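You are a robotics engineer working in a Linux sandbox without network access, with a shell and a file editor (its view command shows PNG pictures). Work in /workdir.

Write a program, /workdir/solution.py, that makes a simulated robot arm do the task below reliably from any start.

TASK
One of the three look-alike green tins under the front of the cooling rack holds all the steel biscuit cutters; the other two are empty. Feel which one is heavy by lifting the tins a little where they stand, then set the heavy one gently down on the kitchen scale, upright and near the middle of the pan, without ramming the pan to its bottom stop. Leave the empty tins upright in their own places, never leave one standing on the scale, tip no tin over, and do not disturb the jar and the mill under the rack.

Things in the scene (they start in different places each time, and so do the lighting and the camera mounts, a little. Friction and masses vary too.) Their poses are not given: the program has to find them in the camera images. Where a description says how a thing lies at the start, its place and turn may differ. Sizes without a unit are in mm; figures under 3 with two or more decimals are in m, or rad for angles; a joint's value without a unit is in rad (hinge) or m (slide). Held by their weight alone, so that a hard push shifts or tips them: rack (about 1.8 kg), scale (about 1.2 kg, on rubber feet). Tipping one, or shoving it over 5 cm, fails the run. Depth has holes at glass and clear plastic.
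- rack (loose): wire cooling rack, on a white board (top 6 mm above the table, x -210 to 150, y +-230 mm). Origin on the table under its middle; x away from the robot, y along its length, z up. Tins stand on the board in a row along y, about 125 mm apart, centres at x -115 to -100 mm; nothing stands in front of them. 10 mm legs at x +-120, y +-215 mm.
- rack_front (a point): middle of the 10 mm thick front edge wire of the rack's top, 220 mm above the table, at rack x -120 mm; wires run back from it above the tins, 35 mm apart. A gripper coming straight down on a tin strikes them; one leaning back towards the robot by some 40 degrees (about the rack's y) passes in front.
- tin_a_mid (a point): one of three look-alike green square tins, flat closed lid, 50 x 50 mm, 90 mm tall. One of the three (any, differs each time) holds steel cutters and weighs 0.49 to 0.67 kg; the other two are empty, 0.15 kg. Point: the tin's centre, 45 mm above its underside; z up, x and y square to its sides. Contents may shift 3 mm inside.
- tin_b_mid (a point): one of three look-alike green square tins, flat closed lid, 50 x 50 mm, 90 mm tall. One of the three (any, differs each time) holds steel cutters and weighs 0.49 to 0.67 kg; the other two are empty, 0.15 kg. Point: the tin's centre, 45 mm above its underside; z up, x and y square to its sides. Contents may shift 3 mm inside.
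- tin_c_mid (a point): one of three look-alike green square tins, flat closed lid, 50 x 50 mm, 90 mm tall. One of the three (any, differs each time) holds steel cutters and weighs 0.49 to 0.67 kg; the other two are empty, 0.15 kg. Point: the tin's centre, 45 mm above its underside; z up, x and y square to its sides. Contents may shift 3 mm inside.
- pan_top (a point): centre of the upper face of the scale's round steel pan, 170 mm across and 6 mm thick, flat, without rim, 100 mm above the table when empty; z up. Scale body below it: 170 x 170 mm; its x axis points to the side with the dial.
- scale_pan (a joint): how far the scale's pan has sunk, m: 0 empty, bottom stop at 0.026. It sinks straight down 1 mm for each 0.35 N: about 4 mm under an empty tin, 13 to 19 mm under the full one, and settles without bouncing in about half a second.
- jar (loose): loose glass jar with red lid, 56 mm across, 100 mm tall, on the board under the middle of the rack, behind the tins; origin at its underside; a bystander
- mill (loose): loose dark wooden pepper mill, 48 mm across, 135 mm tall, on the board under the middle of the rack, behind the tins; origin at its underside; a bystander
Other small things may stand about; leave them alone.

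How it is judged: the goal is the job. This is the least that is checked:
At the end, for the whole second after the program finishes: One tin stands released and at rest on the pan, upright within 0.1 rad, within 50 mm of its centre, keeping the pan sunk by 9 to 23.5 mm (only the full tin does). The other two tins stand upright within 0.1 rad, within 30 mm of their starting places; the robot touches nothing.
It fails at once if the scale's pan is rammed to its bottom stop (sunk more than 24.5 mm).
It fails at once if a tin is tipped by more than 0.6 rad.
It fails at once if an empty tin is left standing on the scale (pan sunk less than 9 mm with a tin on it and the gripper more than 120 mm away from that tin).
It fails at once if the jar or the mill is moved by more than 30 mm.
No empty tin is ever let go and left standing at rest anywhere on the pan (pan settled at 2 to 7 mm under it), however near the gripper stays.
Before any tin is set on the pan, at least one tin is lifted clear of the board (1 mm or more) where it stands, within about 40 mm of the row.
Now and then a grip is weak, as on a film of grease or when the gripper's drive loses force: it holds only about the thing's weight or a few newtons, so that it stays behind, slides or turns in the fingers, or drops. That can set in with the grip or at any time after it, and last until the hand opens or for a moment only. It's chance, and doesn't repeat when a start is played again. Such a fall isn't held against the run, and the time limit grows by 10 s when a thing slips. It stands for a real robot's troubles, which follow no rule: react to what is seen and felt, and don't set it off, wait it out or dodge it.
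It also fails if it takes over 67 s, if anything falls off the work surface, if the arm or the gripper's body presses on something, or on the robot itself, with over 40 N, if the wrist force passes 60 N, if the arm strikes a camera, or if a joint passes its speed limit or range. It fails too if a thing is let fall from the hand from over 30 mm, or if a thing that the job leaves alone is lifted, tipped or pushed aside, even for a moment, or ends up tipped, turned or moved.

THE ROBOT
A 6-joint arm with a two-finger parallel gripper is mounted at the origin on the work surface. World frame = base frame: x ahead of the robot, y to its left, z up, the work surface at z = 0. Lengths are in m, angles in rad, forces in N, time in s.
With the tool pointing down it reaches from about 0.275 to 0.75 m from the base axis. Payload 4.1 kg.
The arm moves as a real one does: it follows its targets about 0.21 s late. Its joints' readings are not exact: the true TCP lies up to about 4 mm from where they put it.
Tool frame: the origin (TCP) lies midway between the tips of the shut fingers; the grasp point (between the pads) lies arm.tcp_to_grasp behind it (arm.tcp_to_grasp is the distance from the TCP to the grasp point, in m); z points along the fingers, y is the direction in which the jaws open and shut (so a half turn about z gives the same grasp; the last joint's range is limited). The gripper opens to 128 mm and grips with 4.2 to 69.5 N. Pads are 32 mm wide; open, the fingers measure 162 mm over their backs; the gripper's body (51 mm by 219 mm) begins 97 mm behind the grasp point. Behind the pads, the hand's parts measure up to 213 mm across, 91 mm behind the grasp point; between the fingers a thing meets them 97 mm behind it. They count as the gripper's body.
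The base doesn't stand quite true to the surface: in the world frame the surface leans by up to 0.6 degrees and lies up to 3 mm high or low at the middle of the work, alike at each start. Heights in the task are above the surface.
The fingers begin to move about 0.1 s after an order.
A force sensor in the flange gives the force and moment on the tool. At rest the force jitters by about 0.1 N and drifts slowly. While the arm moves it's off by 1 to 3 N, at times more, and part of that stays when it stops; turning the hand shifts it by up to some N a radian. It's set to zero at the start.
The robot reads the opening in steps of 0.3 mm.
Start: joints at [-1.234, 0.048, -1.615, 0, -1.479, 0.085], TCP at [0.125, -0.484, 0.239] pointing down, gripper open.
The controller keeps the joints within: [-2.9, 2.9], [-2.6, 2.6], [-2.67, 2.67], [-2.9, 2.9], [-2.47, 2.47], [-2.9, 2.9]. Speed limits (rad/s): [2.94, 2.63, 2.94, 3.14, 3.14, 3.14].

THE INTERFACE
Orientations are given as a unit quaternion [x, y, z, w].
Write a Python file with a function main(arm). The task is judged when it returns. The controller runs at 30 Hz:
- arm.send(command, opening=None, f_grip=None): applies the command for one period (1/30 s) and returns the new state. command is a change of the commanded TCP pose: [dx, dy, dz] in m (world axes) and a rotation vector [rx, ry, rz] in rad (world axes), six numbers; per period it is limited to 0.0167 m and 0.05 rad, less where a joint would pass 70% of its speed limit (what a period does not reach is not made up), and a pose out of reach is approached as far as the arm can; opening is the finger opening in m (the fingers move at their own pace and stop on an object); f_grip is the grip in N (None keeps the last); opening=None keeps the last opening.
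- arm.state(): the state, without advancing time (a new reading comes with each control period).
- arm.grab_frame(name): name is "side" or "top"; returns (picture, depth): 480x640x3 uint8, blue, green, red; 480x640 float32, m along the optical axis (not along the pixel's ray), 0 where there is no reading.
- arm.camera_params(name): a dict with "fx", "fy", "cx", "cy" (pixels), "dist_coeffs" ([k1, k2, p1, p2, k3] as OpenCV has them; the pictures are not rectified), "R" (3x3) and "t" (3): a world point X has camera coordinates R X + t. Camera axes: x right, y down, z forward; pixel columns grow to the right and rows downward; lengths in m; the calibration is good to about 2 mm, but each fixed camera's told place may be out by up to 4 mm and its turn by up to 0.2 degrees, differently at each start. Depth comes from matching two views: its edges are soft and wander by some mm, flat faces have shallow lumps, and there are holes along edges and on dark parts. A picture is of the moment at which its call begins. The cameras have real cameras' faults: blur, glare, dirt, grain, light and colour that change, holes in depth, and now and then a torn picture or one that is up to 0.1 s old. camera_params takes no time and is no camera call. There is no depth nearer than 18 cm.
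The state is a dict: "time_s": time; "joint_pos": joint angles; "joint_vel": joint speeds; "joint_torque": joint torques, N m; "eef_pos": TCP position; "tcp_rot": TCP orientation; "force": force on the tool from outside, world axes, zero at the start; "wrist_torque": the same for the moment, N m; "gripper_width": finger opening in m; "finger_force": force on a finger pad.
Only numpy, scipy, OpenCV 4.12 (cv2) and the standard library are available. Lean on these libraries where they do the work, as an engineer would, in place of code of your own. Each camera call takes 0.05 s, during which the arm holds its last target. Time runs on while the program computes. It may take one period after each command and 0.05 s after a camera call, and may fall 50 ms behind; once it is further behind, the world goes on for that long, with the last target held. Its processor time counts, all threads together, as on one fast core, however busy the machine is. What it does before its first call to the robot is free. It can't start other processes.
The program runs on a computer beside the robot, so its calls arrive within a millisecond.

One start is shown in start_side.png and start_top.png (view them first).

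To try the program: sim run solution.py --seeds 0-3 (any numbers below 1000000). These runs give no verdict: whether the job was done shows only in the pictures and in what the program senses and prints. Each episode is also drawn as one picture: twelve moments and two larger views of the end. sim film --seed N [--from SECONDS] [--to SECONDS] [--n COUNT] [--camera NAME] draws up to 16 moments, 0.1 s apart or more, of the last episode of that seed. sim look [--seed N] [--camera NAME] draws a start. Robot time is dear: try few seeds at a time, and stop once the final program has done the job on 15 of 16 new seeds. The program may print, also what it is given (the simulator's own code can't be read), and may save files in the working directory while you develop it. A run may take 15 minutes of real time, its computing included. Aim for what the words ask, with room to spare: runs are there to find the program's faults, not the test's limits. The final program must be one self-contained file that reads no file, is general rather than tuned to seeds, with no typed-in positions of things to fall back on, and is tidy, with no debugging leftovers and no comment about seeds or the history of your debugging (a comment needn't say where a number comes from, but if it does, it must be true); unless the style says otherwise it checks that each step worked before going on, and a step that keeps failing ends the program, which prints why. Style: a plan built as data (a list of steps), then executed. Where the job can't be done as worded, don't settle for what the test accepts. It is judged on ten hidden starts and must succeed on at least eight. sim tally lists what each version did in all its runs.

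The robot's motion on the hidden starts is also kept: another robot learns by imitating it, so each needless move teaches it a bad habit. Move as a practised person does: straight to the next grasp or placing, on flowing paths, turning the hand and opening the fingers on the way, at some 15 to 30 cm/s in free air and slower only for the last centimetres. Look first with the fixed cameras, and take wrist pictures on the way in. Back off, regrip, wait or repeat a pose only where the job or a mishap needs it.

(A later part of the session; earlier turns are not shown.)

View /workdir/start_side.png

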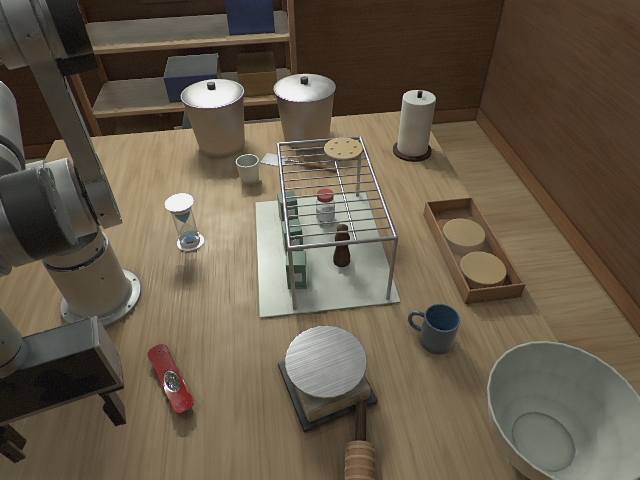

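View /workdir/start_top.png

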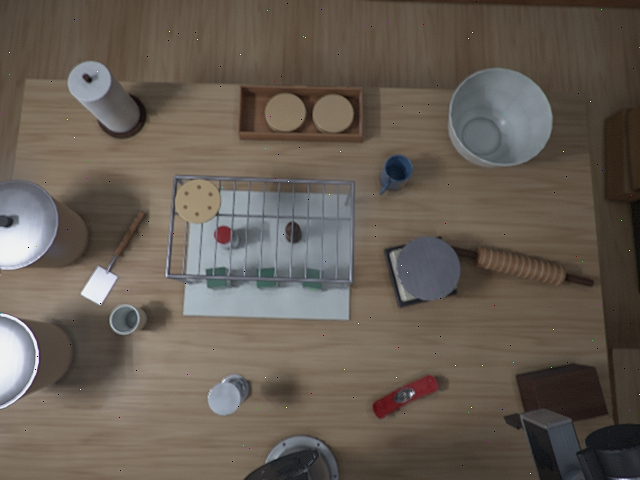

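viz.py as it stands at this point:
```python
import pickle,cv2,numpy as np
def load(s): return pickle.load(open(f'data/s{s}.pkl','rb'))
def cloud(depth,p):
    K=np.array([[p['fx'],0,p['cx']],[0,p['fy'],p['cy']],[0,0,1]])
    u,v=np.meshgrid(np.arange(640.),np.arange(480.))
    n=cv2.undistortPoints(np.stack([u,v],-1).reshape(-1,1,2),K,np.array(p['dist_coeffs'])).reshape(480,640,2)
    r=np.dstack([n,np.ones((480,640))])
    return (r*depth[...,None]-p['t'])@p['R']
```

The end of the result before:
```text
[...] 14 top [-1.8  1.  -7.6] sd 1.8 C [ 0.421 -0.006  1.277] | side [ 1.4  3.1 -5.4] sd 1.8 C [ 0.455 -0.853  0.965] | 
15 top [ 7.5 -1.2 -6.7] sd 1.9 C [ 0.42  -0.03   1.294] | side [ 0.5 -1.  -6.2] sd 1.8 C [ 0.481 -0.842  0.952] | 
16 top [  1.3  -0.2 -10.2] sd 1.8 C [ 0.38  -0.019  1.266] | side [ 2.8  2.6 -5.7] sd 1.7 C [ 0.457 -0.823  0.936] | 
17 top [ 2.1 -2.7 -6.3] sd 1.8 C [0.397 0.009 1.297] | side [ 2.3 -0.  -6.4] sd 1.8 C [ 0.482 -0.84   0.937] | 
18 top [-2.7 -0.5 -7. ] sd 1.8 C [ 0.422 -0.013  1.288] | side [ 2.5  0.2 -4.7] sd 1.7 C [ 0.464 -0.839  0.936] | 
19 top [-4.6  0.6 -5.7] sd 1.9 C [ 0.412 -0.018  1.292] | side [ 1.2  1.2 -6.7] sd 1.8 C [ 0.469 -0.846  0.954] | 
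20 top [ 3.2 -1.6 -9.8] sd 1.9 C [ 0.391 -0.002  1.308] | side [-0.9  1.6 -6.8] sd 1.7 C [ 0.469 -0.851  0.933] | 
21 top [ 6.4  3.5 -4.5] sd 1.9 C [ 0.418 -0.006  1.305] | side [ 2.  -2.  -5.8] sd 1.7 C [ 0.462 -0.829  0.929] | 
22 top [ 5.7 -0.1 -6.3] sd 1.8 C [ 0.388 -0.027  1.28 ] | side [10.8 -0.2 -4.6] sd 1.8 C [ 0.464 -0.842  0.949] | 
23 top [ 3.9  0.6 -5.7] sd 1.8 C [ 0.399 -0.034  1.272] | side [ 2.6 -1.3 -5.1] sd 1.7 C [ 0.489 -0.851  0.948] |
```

```bash
cd /workdir; cat > per.py <<'E'
import cv2, numpy as np
from scipy import ndimage, optimize
class View:
    def __init__(self, p, frames):
        self.R, self.t = np.asarray(p['R']), np.asarray(p['t'])
        self.K = np.array([[p['fx'],0,p['cx']],[0,p['fy'],p['cy']],[0,0,1.]])
        self.dist = np.asarray(p['dist_coeffs'],float)
        self.eye = -self.t @ self.R
        self.img = np.median([f[0] for f in frames],0).astype('f4')
        D=np.sort(np.array([f[1] for f in frames]),0)
        n=(D>0).sum(0)
        idx=len(D)-n+np.stack([(n-1)//2,n//2]); idx=np.clip(idx,0,len(D)-1)
        depth=np.take_along_axis(D,idx,0).mean(0); self.valid=n>=2
        u,v=np.meshgrid(np.arange(640.),np.arange(480.))
        xy=cv2.undistortPoints(np.stack([u,v],-1).reshape(-1,1,2),self.K,self.dist).reshape(480,640,2)
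        self.rays=np.dstack([xy,np.ones((480,640))])@self.R
        X=self.eye+self.rays*depth[...,None]
        P=X[::4,::4][self.valid[::4,::4]]
        P=P[(abs(P[:,2])<0.03)&(P[:,0]>0.15)&(P[:,0]<0.9)&(abs(P[:,1])<0.6)]
        A=np.c_[P[:,:2],np.ones(len(P))]; w=np.ones(len(P),bool)
        for th in (0.015,0.008,0.005,0.004,0.004):
            c=np.linalg.lstsq(A[w],P[w,2],rcond=None)[0]; w=abs(A@c-P[:,2])<th
        self.plane=c
        self.h=np.where(self.valid,X[...,2]-X[...,:2]@c[:2]-c[2],-1)
    def at(self,mask,z):
        r=self.rays[mask]; return (self.eye+r*((z-self.eye[2])/r[:,2:]))[:,:2]
    def project(self,X):
        c=X@self.R.T+self.t; x=c[...,0]/c[...,2]; y=c[...,1]/c[...,2]
        k1,k2,p1,p2,k3=self.dist; r2=x*x+y*y; g=1+r2*(k1+r2*(k2+r2*k3))
        return np.stack([self.K[0,0]*(x*g+2*p1*x*y+p2*(r2+2*x*x))+self.K[0,2], self.K[1,1]*(y*g+p1*(r2+2*y*y)+2*p2*x*y)+self.K[1,2]],-1)
def rot2(a): return np.array([[np.cos(a),-np.sin(a)],[np.sin(a),np.cos(a)]])
def find_rack(v):
    P=v.at((v.h>0.17)&(v.h<0.235),0.223)
    cell=0.006; lo=np.array([0.1,-0.6]); 
    ij=np.round((P-lo)/cell).astype(int); ij=ij[((ij>=0)&(ij<[160,200])).all(1)]
    G=np.zeros((160,200),'f4'); G[ij[:,0],ij[:,1]]=1; G=cv2.GaussianBlur(G,(0,0),1)
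    half=np.array([0.12,0.215]); best=(-1,)
    for a in np.arange(-0.7,0.71,0.035):
        T=np.zeros((101,101),'f4')
        c=(np.array([[1,1],[1,-1],[-1,-1],[-1,1]])*half)@rot2(a).T/cell+50
        cv2.polylines(T,[np.round(c[:,::-1]).astype('i4')],True,1); T/=T.sum()
        S=cv2.filter2D(G,-1,T,borderType=cv2.BORDER_CONSTANT)
        i=np.unravel_index(S.argmax(),S.shape)
        if S[i]>best[0]: best=(S[i],np.r_[lo+np.array(i)*cell,a])
    def res(q,P): return (abs((P-q[:2])@rot2(q[2]))-half).max(1)
    q=best[1]; P=P[abs(res(q,P))<0.012]
    return optimize.least_squares(res,q,args=(P,),loss='cauchy',f_scale=0.003).x,best[0]
E
cat > t2.py <<'E'
from viz import *; from per import *
T=[];S=[]
for s in range(24):
    d=load(s); v=View(d['top_p'],d['top']); w=View(d['side_p'],d['side'])
    q,sc=find_rack(v); print(s,q.round(3),sc)
    yy,xx=np.meshgrid(np.arange(0.2,-0.2,-0.0007),np.arange(-0.05,-0.17,-0.0007))
    W=np.dstack([xx,yy])@rot2(q[2]).T+q[:2]; W=np.dstack([W,np.full(xx.shape,0.099)])
    for vv,L in((v,T),(w,S)):
        uv=vv.project(W).astype('f4'); L.append(np.clip(cv2.remap(vv.img,uv,None,cv2.INTER_CUBIC),0,255).astype('u1'))
for n,L in(('m1',T),('m2',S)):
    cv2.imwrite(n+'.png',np.vstack([np.hstack(L[i:i+3]) for i in range(0,24,3)]))
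E
python3 t2.py
```

View /workdir/m1.png

View /workdir/m2.png

```text
0 [ 0.644  0.103 -0.2  ] 0.5158401
1 [ 0.682  0.159 -0.022] 0.5442765
2 [ 0.711  0.117 -0.034] 0.49863592
3 [0.664 0.107 0.029] 0.52330667
4 [0.686 0.162 0.102] 0.466468
5 [ 0.716  0.141 -0.053] 0.49999127
6 [ 0.703  0.084 -0.125] 0.5435241
7 [0.607 0.154 0.224] 0.54777306
8 [0.689 0.136 0.021] 0.54615366
9 [0.684 0.155 0.034] 0.55210865
10 [ 0.69   0.163 -0.097] 0.54727393
11 [0.644 0.122 0.056] 0.55262107
12 [ 0.679  0.163 -0.011] 0.5442297
13 [0.675 0.184 0.241] 0.524495
14 [0.68  0.085 0.082] 0.5161923
15 [ 0.682  0.218 -0.058] 0.5663683
16 [ 0.67   0.115 -0.03 ] 0.51365083
17 [ 0.684  0.103 -0.016] 0.5273716
18 [ 0.662  0.145 -0.172] 0.493439
19 [ 0.662  0.192 -0.025] 0.46026874
20 [ 0.616  0.109 -0.05 ] 0.51929367
21 [ 0.691  0.21  -0.112] 0.5550788
22 [0.664 0.132 0.08 ] 0.5836714
23 [ 0.673  0.147 -0.016] 0.54581755
```

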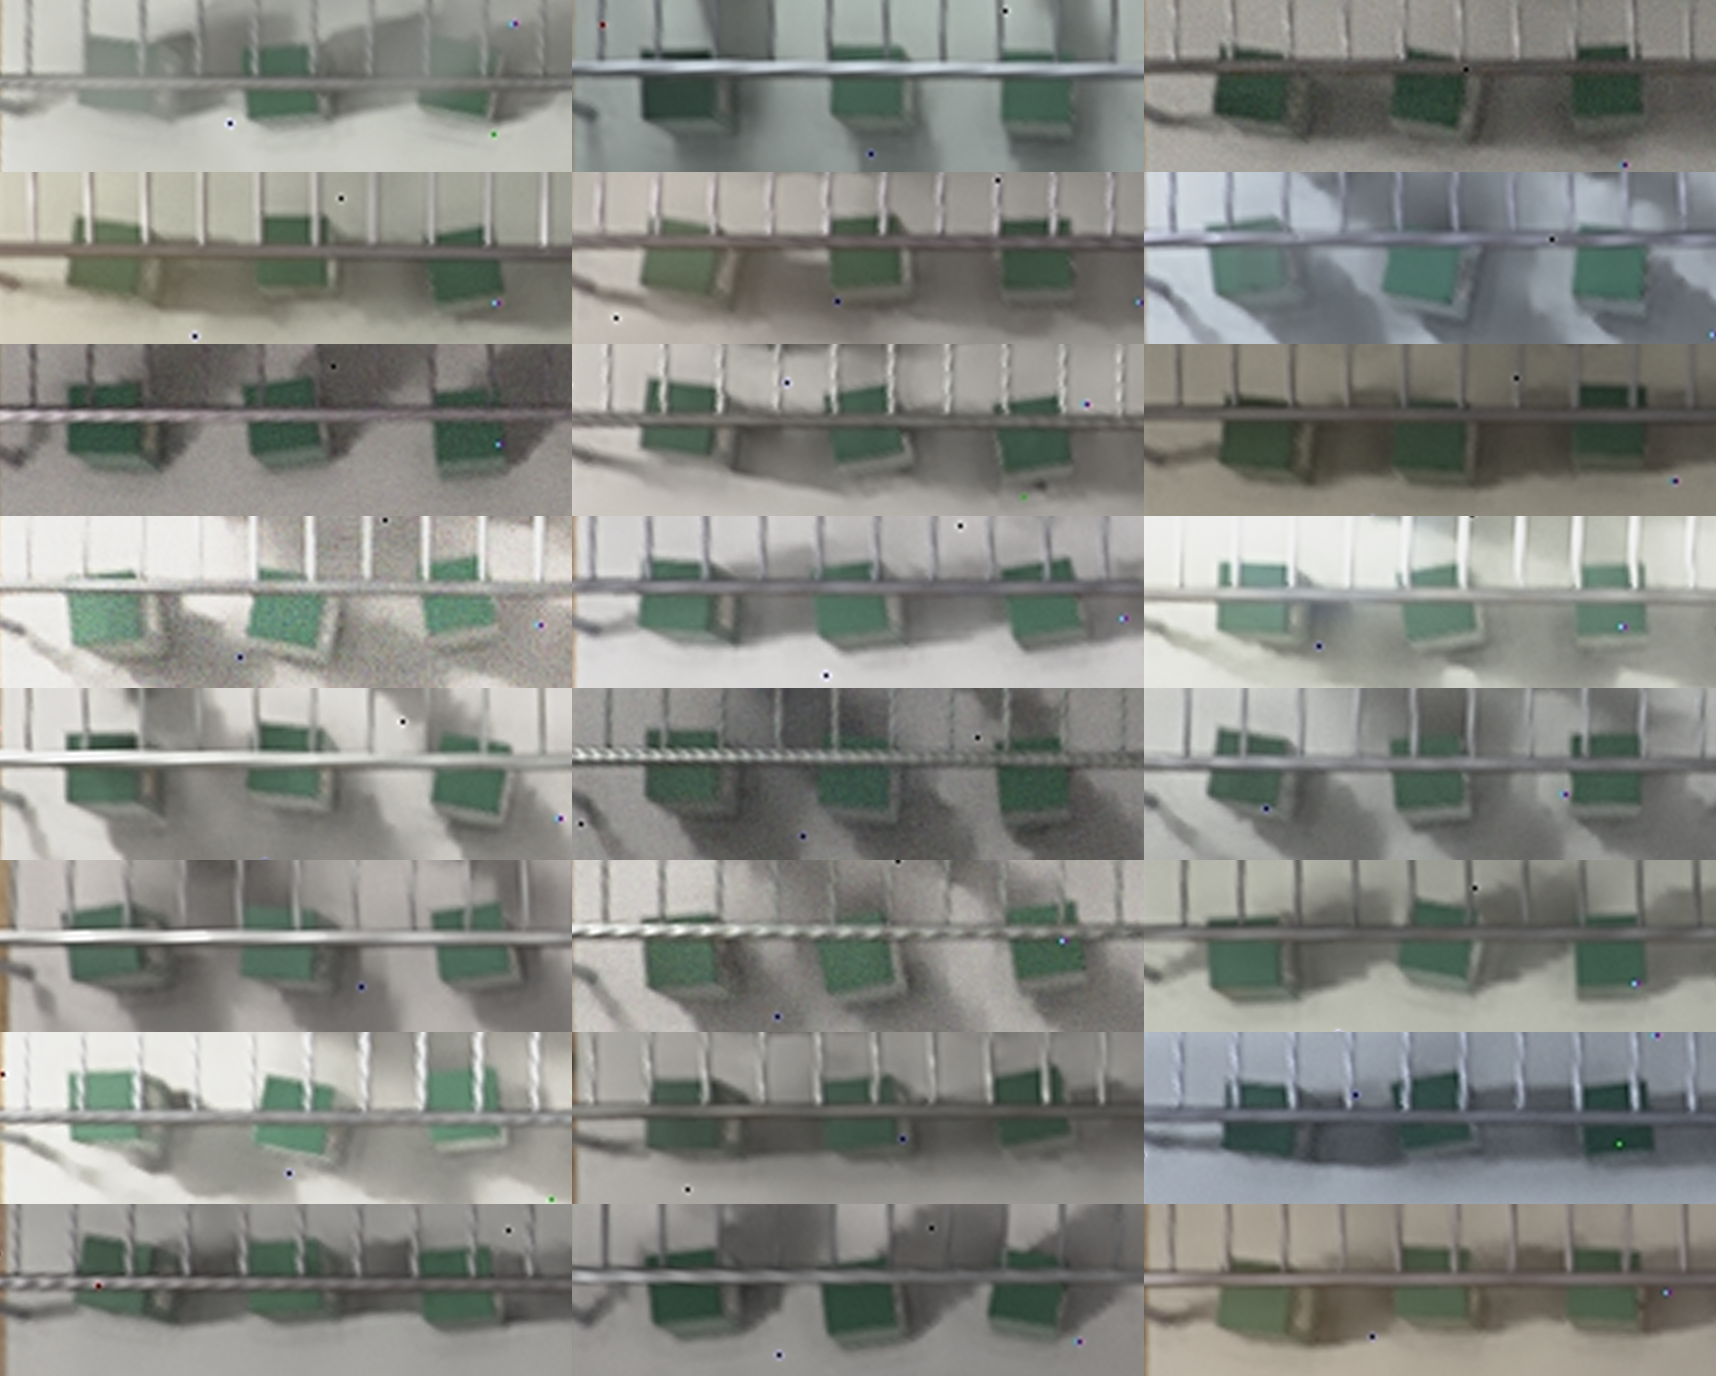

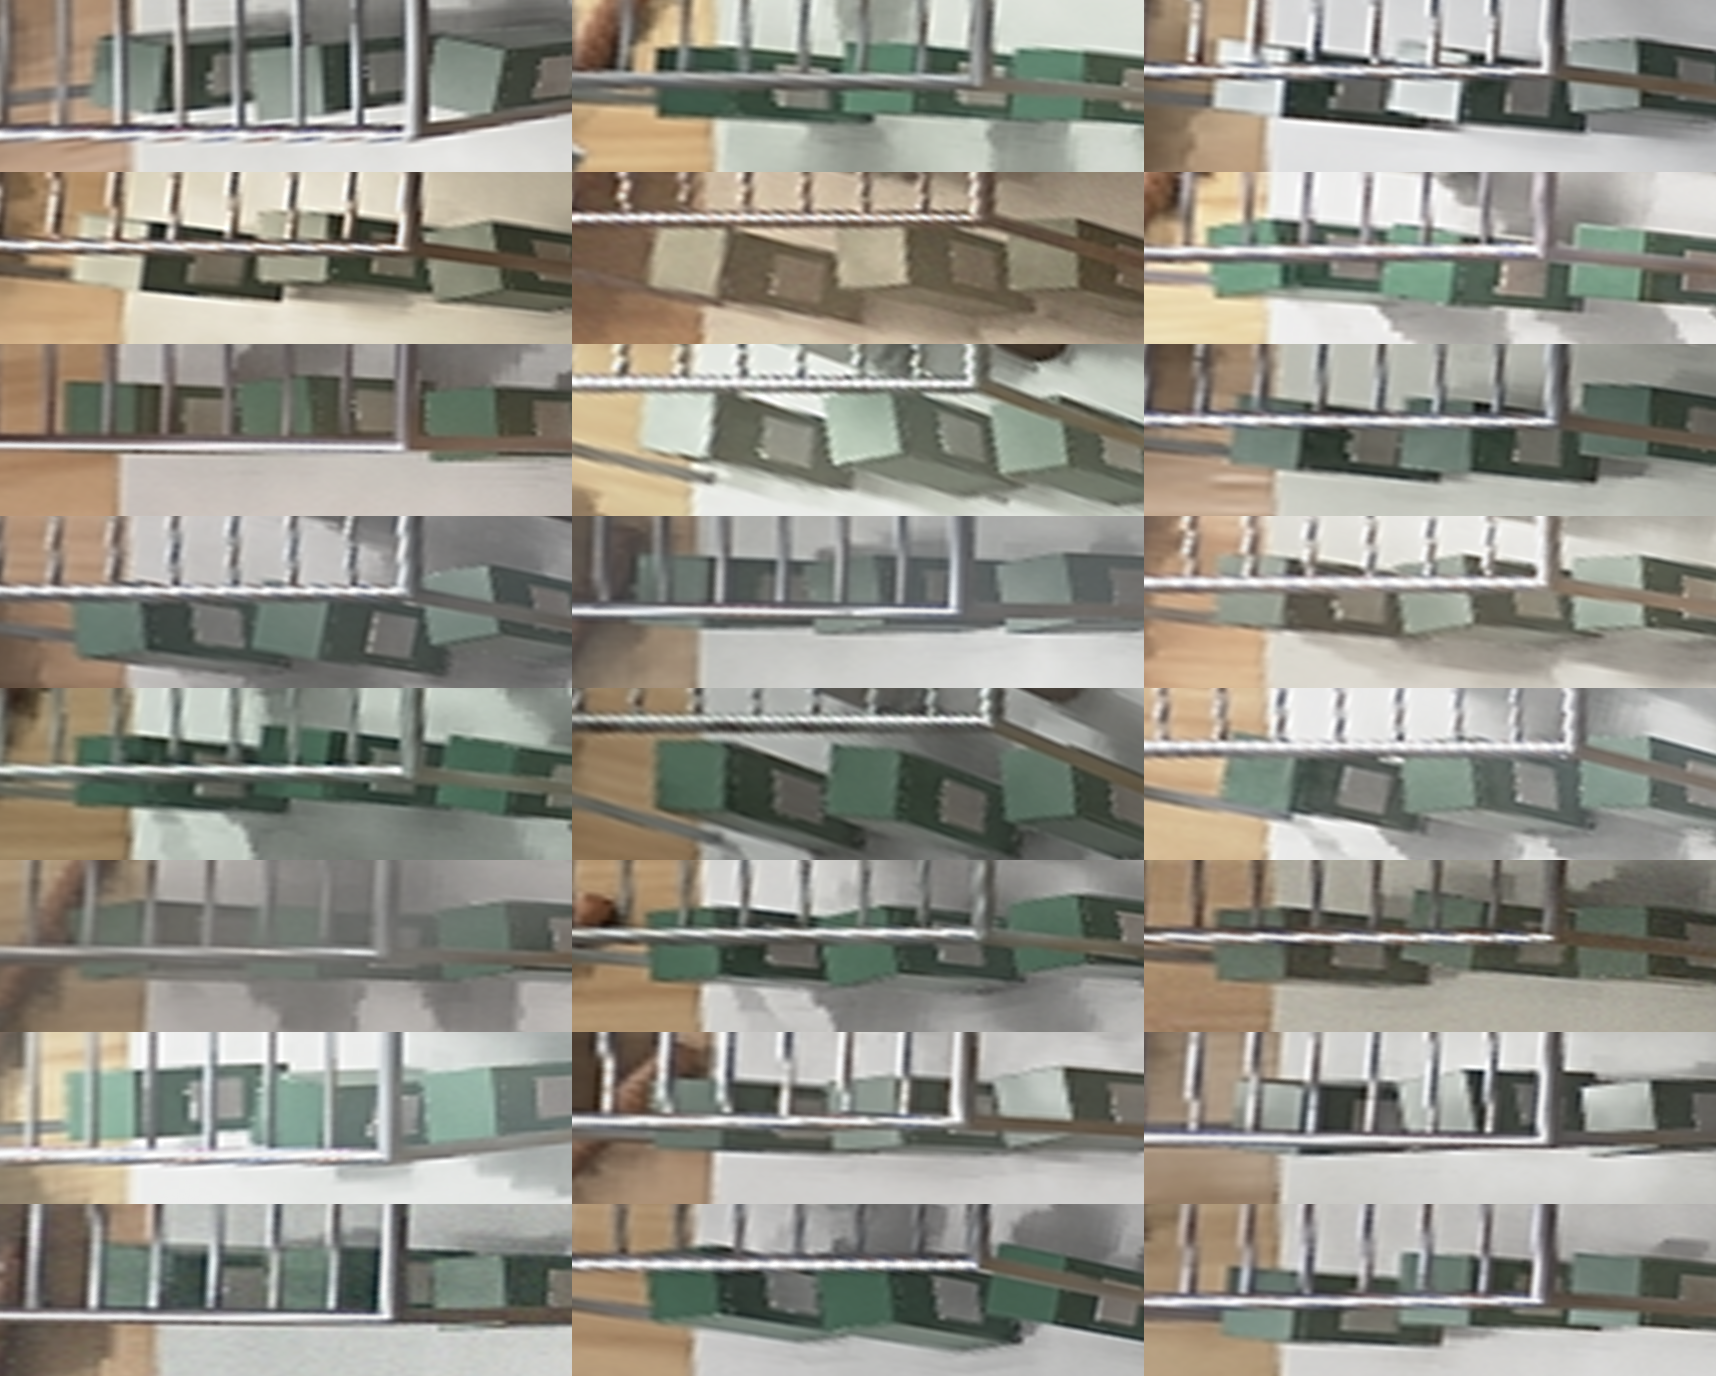

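```bash
cd /workdir; cat > probe.py <<'E'
import numpy as np, pickle
from scipy.spatial.transform import Rotation as Rot
def main(arm):
    log=[]; s=arm.state(); p=s['eef_pos'].copy(); R=Rot.from_quat(s['tcp_rot'])
    def go(p1,R1,T,op=None):
        nonlocal p,R
        p0,R0=p,R; rv=(R1*R0.inv()).as_rotvec(); n=int(T*30)
        for i in range(1,n+16):
            u=min(i/n,1); u=u**3*(10-15*u+6*u*u)
            pn=p0+(np.array(p1)-p0)*u; Rn=Rot.from_rotvec(rv*u)*R0
            s=arm.send(np.r_[pn-p,(Rn*R.inv()).as_rotvec()],op); p,R=pn,Rn
            log.append((s,p,R.as_quat()))
    def ori(yaw,lean,roll=0): return Rot.from_euler('ZYX',[yaw,-lean,np.pi+roll])
    go([0.3,-0.45,0.35],ori(-0.5,0.3,0.3),2,0.09)
    go([0.45,-0.3,0.25],ori(-1.0,0.0,-0.3),2,0.05)
    go([0.55,-0.25,0.2],ori(-0.4,0.5,0.0),2,0.128)
    go([0.55,-0.25,0.215],ori(-0.4,0.5,0.0),0.5)
    go([0.55,-0.25,0.2],ori(-0.4,0.5,0.0),0.5)
    go([0.55,-0.25,0.215],ori(-0.4,0.5,0.0),0.5)
    go([0.55,-0.25,0.2],ori(-0.4,0.5,0.0),0.5)
    pickle.dump(log,open('data/probe.pkl','wb'))
E
sim run probe.py --seeds 1-1
cat > kin.py <<'E'
import pickle,numpy as np
from scipy.spatial.transform import Rotation as Rot
from scipy.optimize import least_squares
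L=pickle.load(open('data/probe.pkl','rb'))
q=np.array([l[0]['joint_pos'] for l in L]);P=np.array([l[0]['eef_pos'] for l in L]);Q=Rot.from_quat([l[0]['tcp_rot'] for l in L])
import itertools
ax=dict(y=np.array([0,1.,0]),z=np.array([0,0,1.]))
for sg in itertools.product([1,-1],repeat=5):
    A=[ax['z']]+[s*ax[a] for s,a in zip(sg,'yyzyz')]
    R=Rot.identity(len(q));Rs=[]
    for i in range(6): R=R*Rot.from_rotvec(q[:,i:i+1]*A[i]);Rs.append(R)
    E=R.inv()*Q; e=(E*E[0].inv()).magnitude().max()
    if e<0.05:
        print(sg,e,E[0].as_matrix().round(3))
        M=np.concatenate([np.tile(np.eye(3),(len(q),1,1))]+[r.as_matrix() for r in Rs],2).reshape(-1,21)
        c=np.linalg.lstsq(M,P.ravel(),rcond=1e-4)[0];print(c.reshape(7,3).round(4),abs(M@c-P.ravel()).max())
np.set_printoptions(suppress=True,linewidth=200)
for l in L[::4]: s=l[0];print('%.2f'%s['time_s'],((s['eef_pos']-l[1])*1000).round(1),s['force'].round(2),s['wrist_torque'].round(2),round(s['gripper_width'],4),s['joint_pos'].round(2))
E
python3 kin.py
```

```text
seed 1: ran (12.8 s)
  peaks (forces smoothed over 0.04 s; joint_speed as a share of its limit): {'wrist_N': 0.66, 'joint_speed': 0.44}
seed 1 drawn, picture: /workdir/pics/film_26_1.png
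1 run
(1, -1, 1, -1, 1) 7.259173045386546e-16 [[-1.  0.  0.]
 [-0. -1. -0.]
 [ 0. -0.  1.]]
[[-0.     -0.      0.1588]
 [ 0.      0.0058  0.1588]
 [-0.      0.0058  0.3643]
 [-0.      0.0058  0.2413]
 [ 0.     -0.0299  0.2413]
 [-0.     -0.0299  0.1993]
 [ 0.      0.      0.1993]] 7.771561172376096e-16
0.03 [-0. -0. -0.] [-0.07 -0.04  0.23] [0.   0.   0.01] 0.1286 [-1.23  0.05 -1.62  0.   -1.48  0.08]
0.17 [-0.9 -0.2 -0.6] [-0.03  0.21 -0.05] [ 0.    0.01 -0.01] 0.1213 [-1.23  0.05 -1.62  0.   -1.48  0.08]
0.30 [-4.4 -0.9 -2.9] [-0.37 -0.03  0.04] [-0.01  0.02 -0.01] 0.096 [-1.23  0.05 -1.62  0.   -1.48  0.08]
0.43 [-9.6 -2.  -6.4] [-0.58  0.14 -0.47] [ 0.01  0.03 -0.  ] 0.0902 [-1.23  0.05 -1.61  0.01 -1.48  0.07]
0.57 [-15.7  -3.4  -9.9] [0.32 0.85 0.71] [ 0.    0.06 -0.  ] 0.0899 [-1.23  0.04 -1.61  0.02 -1.48  0.04]
0.70 [-21.9  -4.6 -13.5] [-0.05  0.32 -1.32] [ 0.01  0.09 -0.01] 0.0899 [-1.23  0.03 -1.6   0.04 -1.49 -0.01]
0.83 [-27.3  -5.6 -16.9] [-1.14  0.45  0.14] [-0.    0.13 -0.  ] 0.0899 [-1.23  0.02 -1.59  0.08 -1.5  -0.08]
0.97 [-31.1  -6.3 -19.2] [ 0.71  1.12 -0.27] [-0.01  0.17 -0.  ] 0.0899 [-1.23  0.02 -1.57  0.12 -1.51 -0.16]
1.10 [-32.8  -6.7 -19.9] [-1.44  1.04 -0.  ] [0.   0.24 0.01] 0.0899 [-1.23  0.02 -1.54  0.17 -1.53 -0.26]
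1.23 [-32.1  -6.8 -18.7] [-0.43  1.8   0.57] [-0.02  0.29  0.  ] 0.0899 [-1.23  0.02 -1.51  0.22 -1.55 -0.35]
1.37 [-29.3  -6.4 -16.6] [0.93 2.23 2.02] [-0.04  0.33  0.02] 0.0899 [-1.22  0.03 -1.48  0.27 -1.58 -0.45]
1.50 [-24.6  -5.6 -13.7] [0.09 1.58 0.56] [-0.07  0.37  0.02] 0.0899 [-1.22  0.05 -1.44  0.32 -1.6  -0.53]
1.63 [-18.5  -4.6  -9.9] [-0.51  3.17  0.17] [-0.1   0.4   0.02] 0.0899 [-1.22  0.06 -1.41  0.36 -1.62 -0.6 ]
1.77 [-11.9  -3.5  -5.8] [-0.58  2.63  1.3 ] [-0.12  0.42  0.02] 0.0899 [-1.22  0.08 -1.38  0.39 -1.64 -0.66]
1.90 [-6.  -2.3 -2.3] [0.63 2.5  1.85] [-0.14  0.45  0.02] 0.0899 [-1.22  0.09 -1.36  0.41 -1.65 -0.69]
2.03 [-2.1 -1.2 -0.5] [0.21 2.66 1.22] [-0.16  0.47  0.04] 0.0899 [-1.22  0.1  -1.35  0.42 -1.66 -0.71]
2.17 [-0.7 -0.5  0.2] [0.06 2.55 0.69] [-0.16  0.48  0.03] 0.0899 [-1.22  0.1  -1.35  0.42 -1.66 -0.71]
2.30 [-0.2 -0.3  0.7] [0.28 2.6  0.85] [-0.15  0.48  0.02] 0.0899 [-1.22  0.1  -1.35  0.42 -1.66 -0.72]
2.43 [-0.  -0.4  0.8] [-0.47  2.36  0.8 ] [-0.16  0.49  0.03] 0.0899 [-1.22  0.1  -1.35  0.42 -1.66 -0.72]
2.57 [ 0.  -0.5  0.8] [-0.47  2.62  0.63] [-0.16  0.48  0.04] 0.0899 [-1.22  0.1  -1.35  0.42 -1.66 -0.72]
2.70 [-1.1 -1.7  1.5] [-0.5   2.43  1.19] [-0.16  0.5   0.02] 0.0768 [-1.22  0.1  -1.35  0.42 -1.66 -0.72]
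2.83 [-4.1 -5.3  3.6] [-0.25  2.37  1.13] [-0.18  0.49  0.03] 0.0534 [-1.21  0.1  -1.35  0.42 -1.66 -0.71]
2.97 [ -9.4 -10.7   6.2] [-1.09  1.89  1.49] [-0.19  0.49  0.01] 0.0502 [-1.2   0.09 -1.36  0.4  -1.65 -0.69]
3.10 [-15.1 -15.9   9.9] [-0.65  1.67  1.12] [-0.15  0.47  0.02] 0.0499 [-1.16  0.07 -1.39  0.37 -1.62 -0.63]
3.23 [-20.5 -21.1  13.8] [0.48 2.18 0.14] [-0.12  0.42  0.02] 0.0499 [-1.1   0.04 -1.43  0.32 -1.59 -0.55]
3.37 [-25.1 -24.9  17. ] [-1.01  1.44  0.39] [-0.08  0.36  0.03] 0.0499 [-1.01  0.01 -1.47  0.25 -1.55 -0.42]
3.50 [-28.2 -26.9  19.2] [-0.5   2.13  0.46] [-0.01  0.28  0.03] 0.0499 [-0.9  -0.01 -1.5   0.16 -1.52 -0.27]
3.63 [-29.2 -27.1  20.5] [ 1.22  1.85 -0.93] [0.05 0.17 0.03] 0.0499 [-0.78 -0.01 -1.53  0.07 -1.5  -0.09]
3.77 [-27.5 -25.9  20.3] [ 1.47  2.53 -0.14] [0.11 0.06 0.03] 0.0499 [-0.66  0.02 -1.53 -0.02 -1.5   0.1 ]
3.90 [-24.4 -22.6  17.5] [-0.08  2.11 -0.52] [ 0.16 -0.05  0.03] 0.0499 [-0.56  0.07 -1.51 -0.1  -1.52  0.26]
4.03 [-19.4 -18.3  13.9] [ 1.32  2.95 -0.88] [ 0.19 -0.14  0.02] 0.0499 [-0.48  0.14 -1.47 -0.15 -1.55  0.4 ]
4.17 [-13.5 -13.1   9.7] [ 1.3   1.86 -0.41] [ 0.22 -0.25  0.03] 0.0499 [-0.42  0.21 -1.43 -0.19 -1.59  0.51]
4.30 [-7.6 -7.8  5.4] [ 2.39  1.88 -0.55] [ 0.23 -0.31  0.03] 0.0499 [-0.37  0.26 -1.39 -0.22 -1.62  0.58]
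4.43 [-2.8 -3.1  2. ] [ 1.87  1.26 -0.24] [ 0.25 -0.35  0.03] 0.0499 [-0.35  0.3  -1.37 -0.23 -1.64  0.63]
4.57 [-0.7 -1.1  0.8] [ 1.86  1.48 -0.6 ] [ 0.24 -0.35  0.02] 0.0499 [-0.34  0.31 -1.35 -0.23 -1.65  0.65]
4.70 [-0.5 -1.   1.6] [ 1.2   0.86 -0.68] [ 0.23 -0.31  0.03] 0.0499 [-0.34  0.31 -1.35 -0.24 -1.66  0.66]
4.83 [-0.4 -1.   2.1] [ 1.3   1.35 -0.26] [ 0.22 -0.31  0.04] 0.0499 [-0.34  0.32 -1.35 -0.24 -1.66  0.66]
4.97 [-0.2 -0.8  1.5] [ 1.17  0.97 -0.56] [ 0.23 -0.32  0.03] 0.0499 [-0.34  0.32 -1.35 -0.24 -1.66  0.66]
5.10 [-0.2 -0.7  0.9] [ 1.37  1.66 -0.85] [ 0.22 -0.34  0.02] 0.0499 [-0.34  0.32 -1.35 -0.24 -1.66  0.66]
5.23 [-1.3 -1.2  1.4] [ 1.42  1.64 -0.08] [ 0.21 -0.32  0.03] 0.0698 [-0.34  0.32 -1.35 -0.24 -1.66  0.66]
5.37 [-3.1 -2.7  2.2] [ 1.38  1.16 -0.05] [ 0.21 -0.32  0.03] 0.0973 [-0.34  0.32 -1.35 -0.24 -1.65  0.66]
5.50 [-6.6 -4.6  3.5] [ 1.23  0.73 -0.15] [ 0.23 -0.3   0.03] 0.1232 [-0.33  0.3  -1.37 -0.24 -1.63  0.65]
5.63 [-10.4  -6.5   5.6] [ 1.72  2.12 -0.  ] [ 0.23 -0.26  0.03] 0.1277 [-0.33  0.27 -1.4  -0.24 -1.59  0.63]
5.77 [-13.7  -8.2   7.7] [ 1.    2.   -0.15] [ 0.25 -0.19  0.03] 0.128 [-0.32  0.23 -1.45 -0.23 -1.54  0.61]
5.90 [-16.3  -9.5   9.1] [0.43 2.45 0.05] [ 0.27 -0.13  0.03] 0.128 [-0.31  0.18 -1.52 -0.23 -1.46  0.57]
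6.03 [-18.1 -10.1  10. ] [0.96 1.13 1.69] [ 0.28 -0.03  0.03] 0.128 [-0.3   0.12 -1.6  -0.22 -1.37  0.53]
6.17 [-18.6 -10.   10.4] [1.19 2.16 0.7 ] [0.29 0.08 0.03] 0.128 [-0.3   0.06 -1.68 -0.21 -1.27  0.47]
6.30 [-17.7  -9.   10. ] [1.12 2.62 0.2 ] [0.29 0.2  0.03] 0.128 [-0.3  -0.   -1.76 -0.19 -1.16  0.41]
6.43 [-15.6  -7.    8.9] [1.26 4.26 1.67] [0.29 0.29 0.05] 0.128 [-0.3  -0.05 -1.83 -0.17 -1.06  0.34]
6.57 [-12.8  -5.2   7.3] [-0.29  4.03  1.29] [0.27 0.39 0.04] 0.128 [-0.31 -0.09 -1.89 -0.14 -0.97  0.26]
6.70 [-9.5 -3.4  5.3] [-1.32  1.84  1.76] [0.25 0.45 0.04] 0.128 [-0.32 -0.12 -1.94 -0.1  -0.9   0.2 ]
6.83 [-6.1 -1.7  3.4] [-0.47  3.95  0.01] [0.25 0.5  0.05] 0.128 [-0.33 -0.14 -1.97 -0.08 -0.85  0.14]
6.97 [-3.  -0.6  2. ] [-0.68  4.02  2.09] [0.24 0.53 0.05] 0.128 [-0.33 -0.15 -1.99 -0.06 -0.82  0.11]
7.10 [-0.7 -0.5  1.4] [-0.47  3.63  1.31] [0.22 0.54 0.03] 0.128 [-0.34 -0.15 -1.99 -0.05 -0.8   0.09]
7.23 [ 0.3 -0.6  1.4] [-0.38  3.34  1.33] [0.22 0.53 0.04] 0.128 [-0.34 -0.15 -1.99 -0.04 -0.8   0.09]
7.37 [ 0.4 -0.5  1. ] [-0.77  3.55  1.77] [0.2  0.53 0.04] 0.128 [-0.34 -0.15 -1.99 -0.04 -0.8   0.09]
7.50 [ 0.2 -0.5  0.7] [-0.56  3.76  1.79] [0.22 0.55 0.04] 0.128 [-0.34 -0.15 -1.99 -0.04 -0.8   0.08]
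7.63 [ 0.2 -0.5 -1.2] [-0.48  3.94  1.55] [0.21 0.54 0.04] 0.128 [-0.34 -0.15 -1.99 -0.04 -0.8   0.08]
7.77 [-0.2 -0.4 -7.7] [-0.32  3.37  1.51] [0.23 0.56 0.04] 0.128 [-0.34 -0.15 -1.99 -0.04 -0.8   0.08]
7.90 [-0.6 -0.3 -9.3] [-0.42  3.68  0.95] [0.23 0.57 0.04] 0.128 [-0.34 -0.15 -1.99 -0.04 -0.81  0.08]
8.03 [ 0.7 -0.7 -2.4] [-0.45  4.15  1.37] [0.22 0.53 0.04] 0.128 [-0.34 -0.16 -1.98 -0.04 -0.82  0.08]
8.17 [ 1.  -0.8  1.2] [0.08 3.86 1.44] [0.2  0.53 0.04] 0.128 [-0.34 -0.16 -1.97 -0.04 -0.83  0.08]
8.30 [ 0.3 -0.6  0.9] [-0.19  3.9   1.42] [0.22 0.55 0.04] 0.128 [-0.34 -0.16 -1.97 -0.04 -0.83  0.08]
8.43 [ 0.1 -0.5  0.8] [0.06 4.13 1.15] [0.21 0.54 0.05] 0.128 [-0.34 -0.16 -1.97 -0.04 -0.83  0.08]
8.57 [ 0.  -0.5  1. ] [-0.32  3.76  1.18] [0.22 0.55 0.06] 0.128 [-0.34 -0.16 -1.97 -0.04 -0.83  0.08]
8.70 [ 0.  -0.5  5.3] [-0.23  3.89  1.33] [0.22 0.56 0.04] 0.128 [-0.34 -0.16 -1.97 -0.04 -0.83  0.08]
8.83 [ 0.8 -0.7 10.8] [-0.01  3.57  2.3 ] [0.2  0.5  0.05] 0.128 [-0.34 -0.16 -1.97 -0.04 -0.83  0.08]
8.97 [ 0.3 -0.3  7.3] [-0.23  3.37  1.56] [0.22 0.54 0.04] 0.128 [-0.34 -0.16 -1.98 -0.04 -0.81  0.08]
9.10 [-0.7  0.1  1.1] [-0.24  3.49  1.14] [0.23 0.56 0.05] 0.128 [-0.34 -0.15 -1.99 -0.04 -0.8   0.08]
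9.23 [-0.2 -0.2  0.4] [0.18 3.86 2.16] [0.21 0.53 0.04] 0.128 [-0.34 -0.15 -1.99 -0.04 -0.8   0.08]
9.37 [ 0.1 -0.4  0.6] [0.07 3.69 1.8 ] [0.21 0.54 0.05] 0.128 [-0.34 -0.15 -1.99 -0.04 -0.8   0.08]
9.50 [ 0.3 -0.5  0.7] [-0.09  4.    1.47] [0.22 0.54 0.05] 0.128 [-0.34 -0.15 -1.99 -0.04 -0.8   0.08]
9.63 [ 0.3 -0.5 -1.1] [0.17 4.05 1.35] [0.21 0.54 0.05] 0.128 [-0.34 -0.15 -1.99 -0.04 -0.8   0.08]
9.77 [-0.  -0.4 -7.3] [0.13 3.79 1.73] [0.22 0.55 0.04] 0.128 [-0.34 -0.15 -1.99 -0.04 -0.8   0.08]
9.90 [-0.5 -0.4 -8.9] [-0.44  3.54  0.69] [0.24 0.57 0.04] 0.128 [-0.34 -0.15 -1.99 -0.04 -0.81  0.08]
10.03 [ 0.7 -1.  -2.2] [0.23 3.6  1.33] [0.22 0.52 0.05] 0.128 [-0.34 -0.16 -1.98 -0.04 -0.82  0.08]
10.17 [ 0.9 -1.1  1.3] [0.01 3.85 2.05] [0.21 0.53 0.04] 0.128 [-0.34 -0.16 -1.97 -0.04 -0.83  0.08]
10.30 [ 0.3 -0.7  0.9] [0.23 3.55 1.18] [0.22 0.55 0.05] 0.128 [-0.34 -0.16 -1.97 -0.04 -0.83  0.08]
10.43 [ 0.1 -0.6  0.8] [0.26 3.67 1.6 ] [0.22 0.55 0.05] 0.128 [-0.34 -0.16 -1.97 -0.04 -0.83  0.08]
10.57 [ 0.  -0.5  1. ] [0.15 3.72 1.05] [0.21 0.54 0.05] 0.128 [-0.34 -0.16 -1.97 -0.04 -0.83  0.08]
10.70 [ 0.  -0.5  5.4] [0.18 3.62 1.6 ] [0.21 0.54 0.04] 0.128 [-0.34 -0.16 -1.97 -0.04 -0.83  0.08]
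10.83 [ 0.8 -0.7 10.9] [-0.22  4.13  1.94] [0.2  0.51 0.05] 0.128 [-0.34 -0.16 -1.97 -0.04 -0.83  0.08]
10.97 [ 0.3 -0.4  7.3] [0.01 3.97 2.48] [0.21 0.54 0.05] 0.128 [-0.34 -0.16 -1.98 -0.04 -0.81  0.08]
11.10 [-0.7  0.1  1.1] [-0.26  3.75  1.52] [0.23 0.56 0.06] 0.128 [-0.34 -0.15 -1.99 -0.04 -0.8   0.08]
11.23 [-0.2 -0.2  0.4] [-0.07  3.59  1.85] [0.21 0.51 0.05] 0.128 [-0.34 -0.15 -1.99 -0.04 -0.8   0.08]
11.37 [ 0.1 -0.4  0.6] [0.05 3.71 1.49] [0.22 0.54 0.04] 0.128 [-0.34 -0.15 -1.99 -0.04 -0.8   0.08]
11.50 [ 0.3 -0.5  0.7] [-0.08  3.68  1.38] [0.22 0.54 0.05] 0.128 [-0.34 -0.15 -1.99 -0.04 -0.8   0.08]
```

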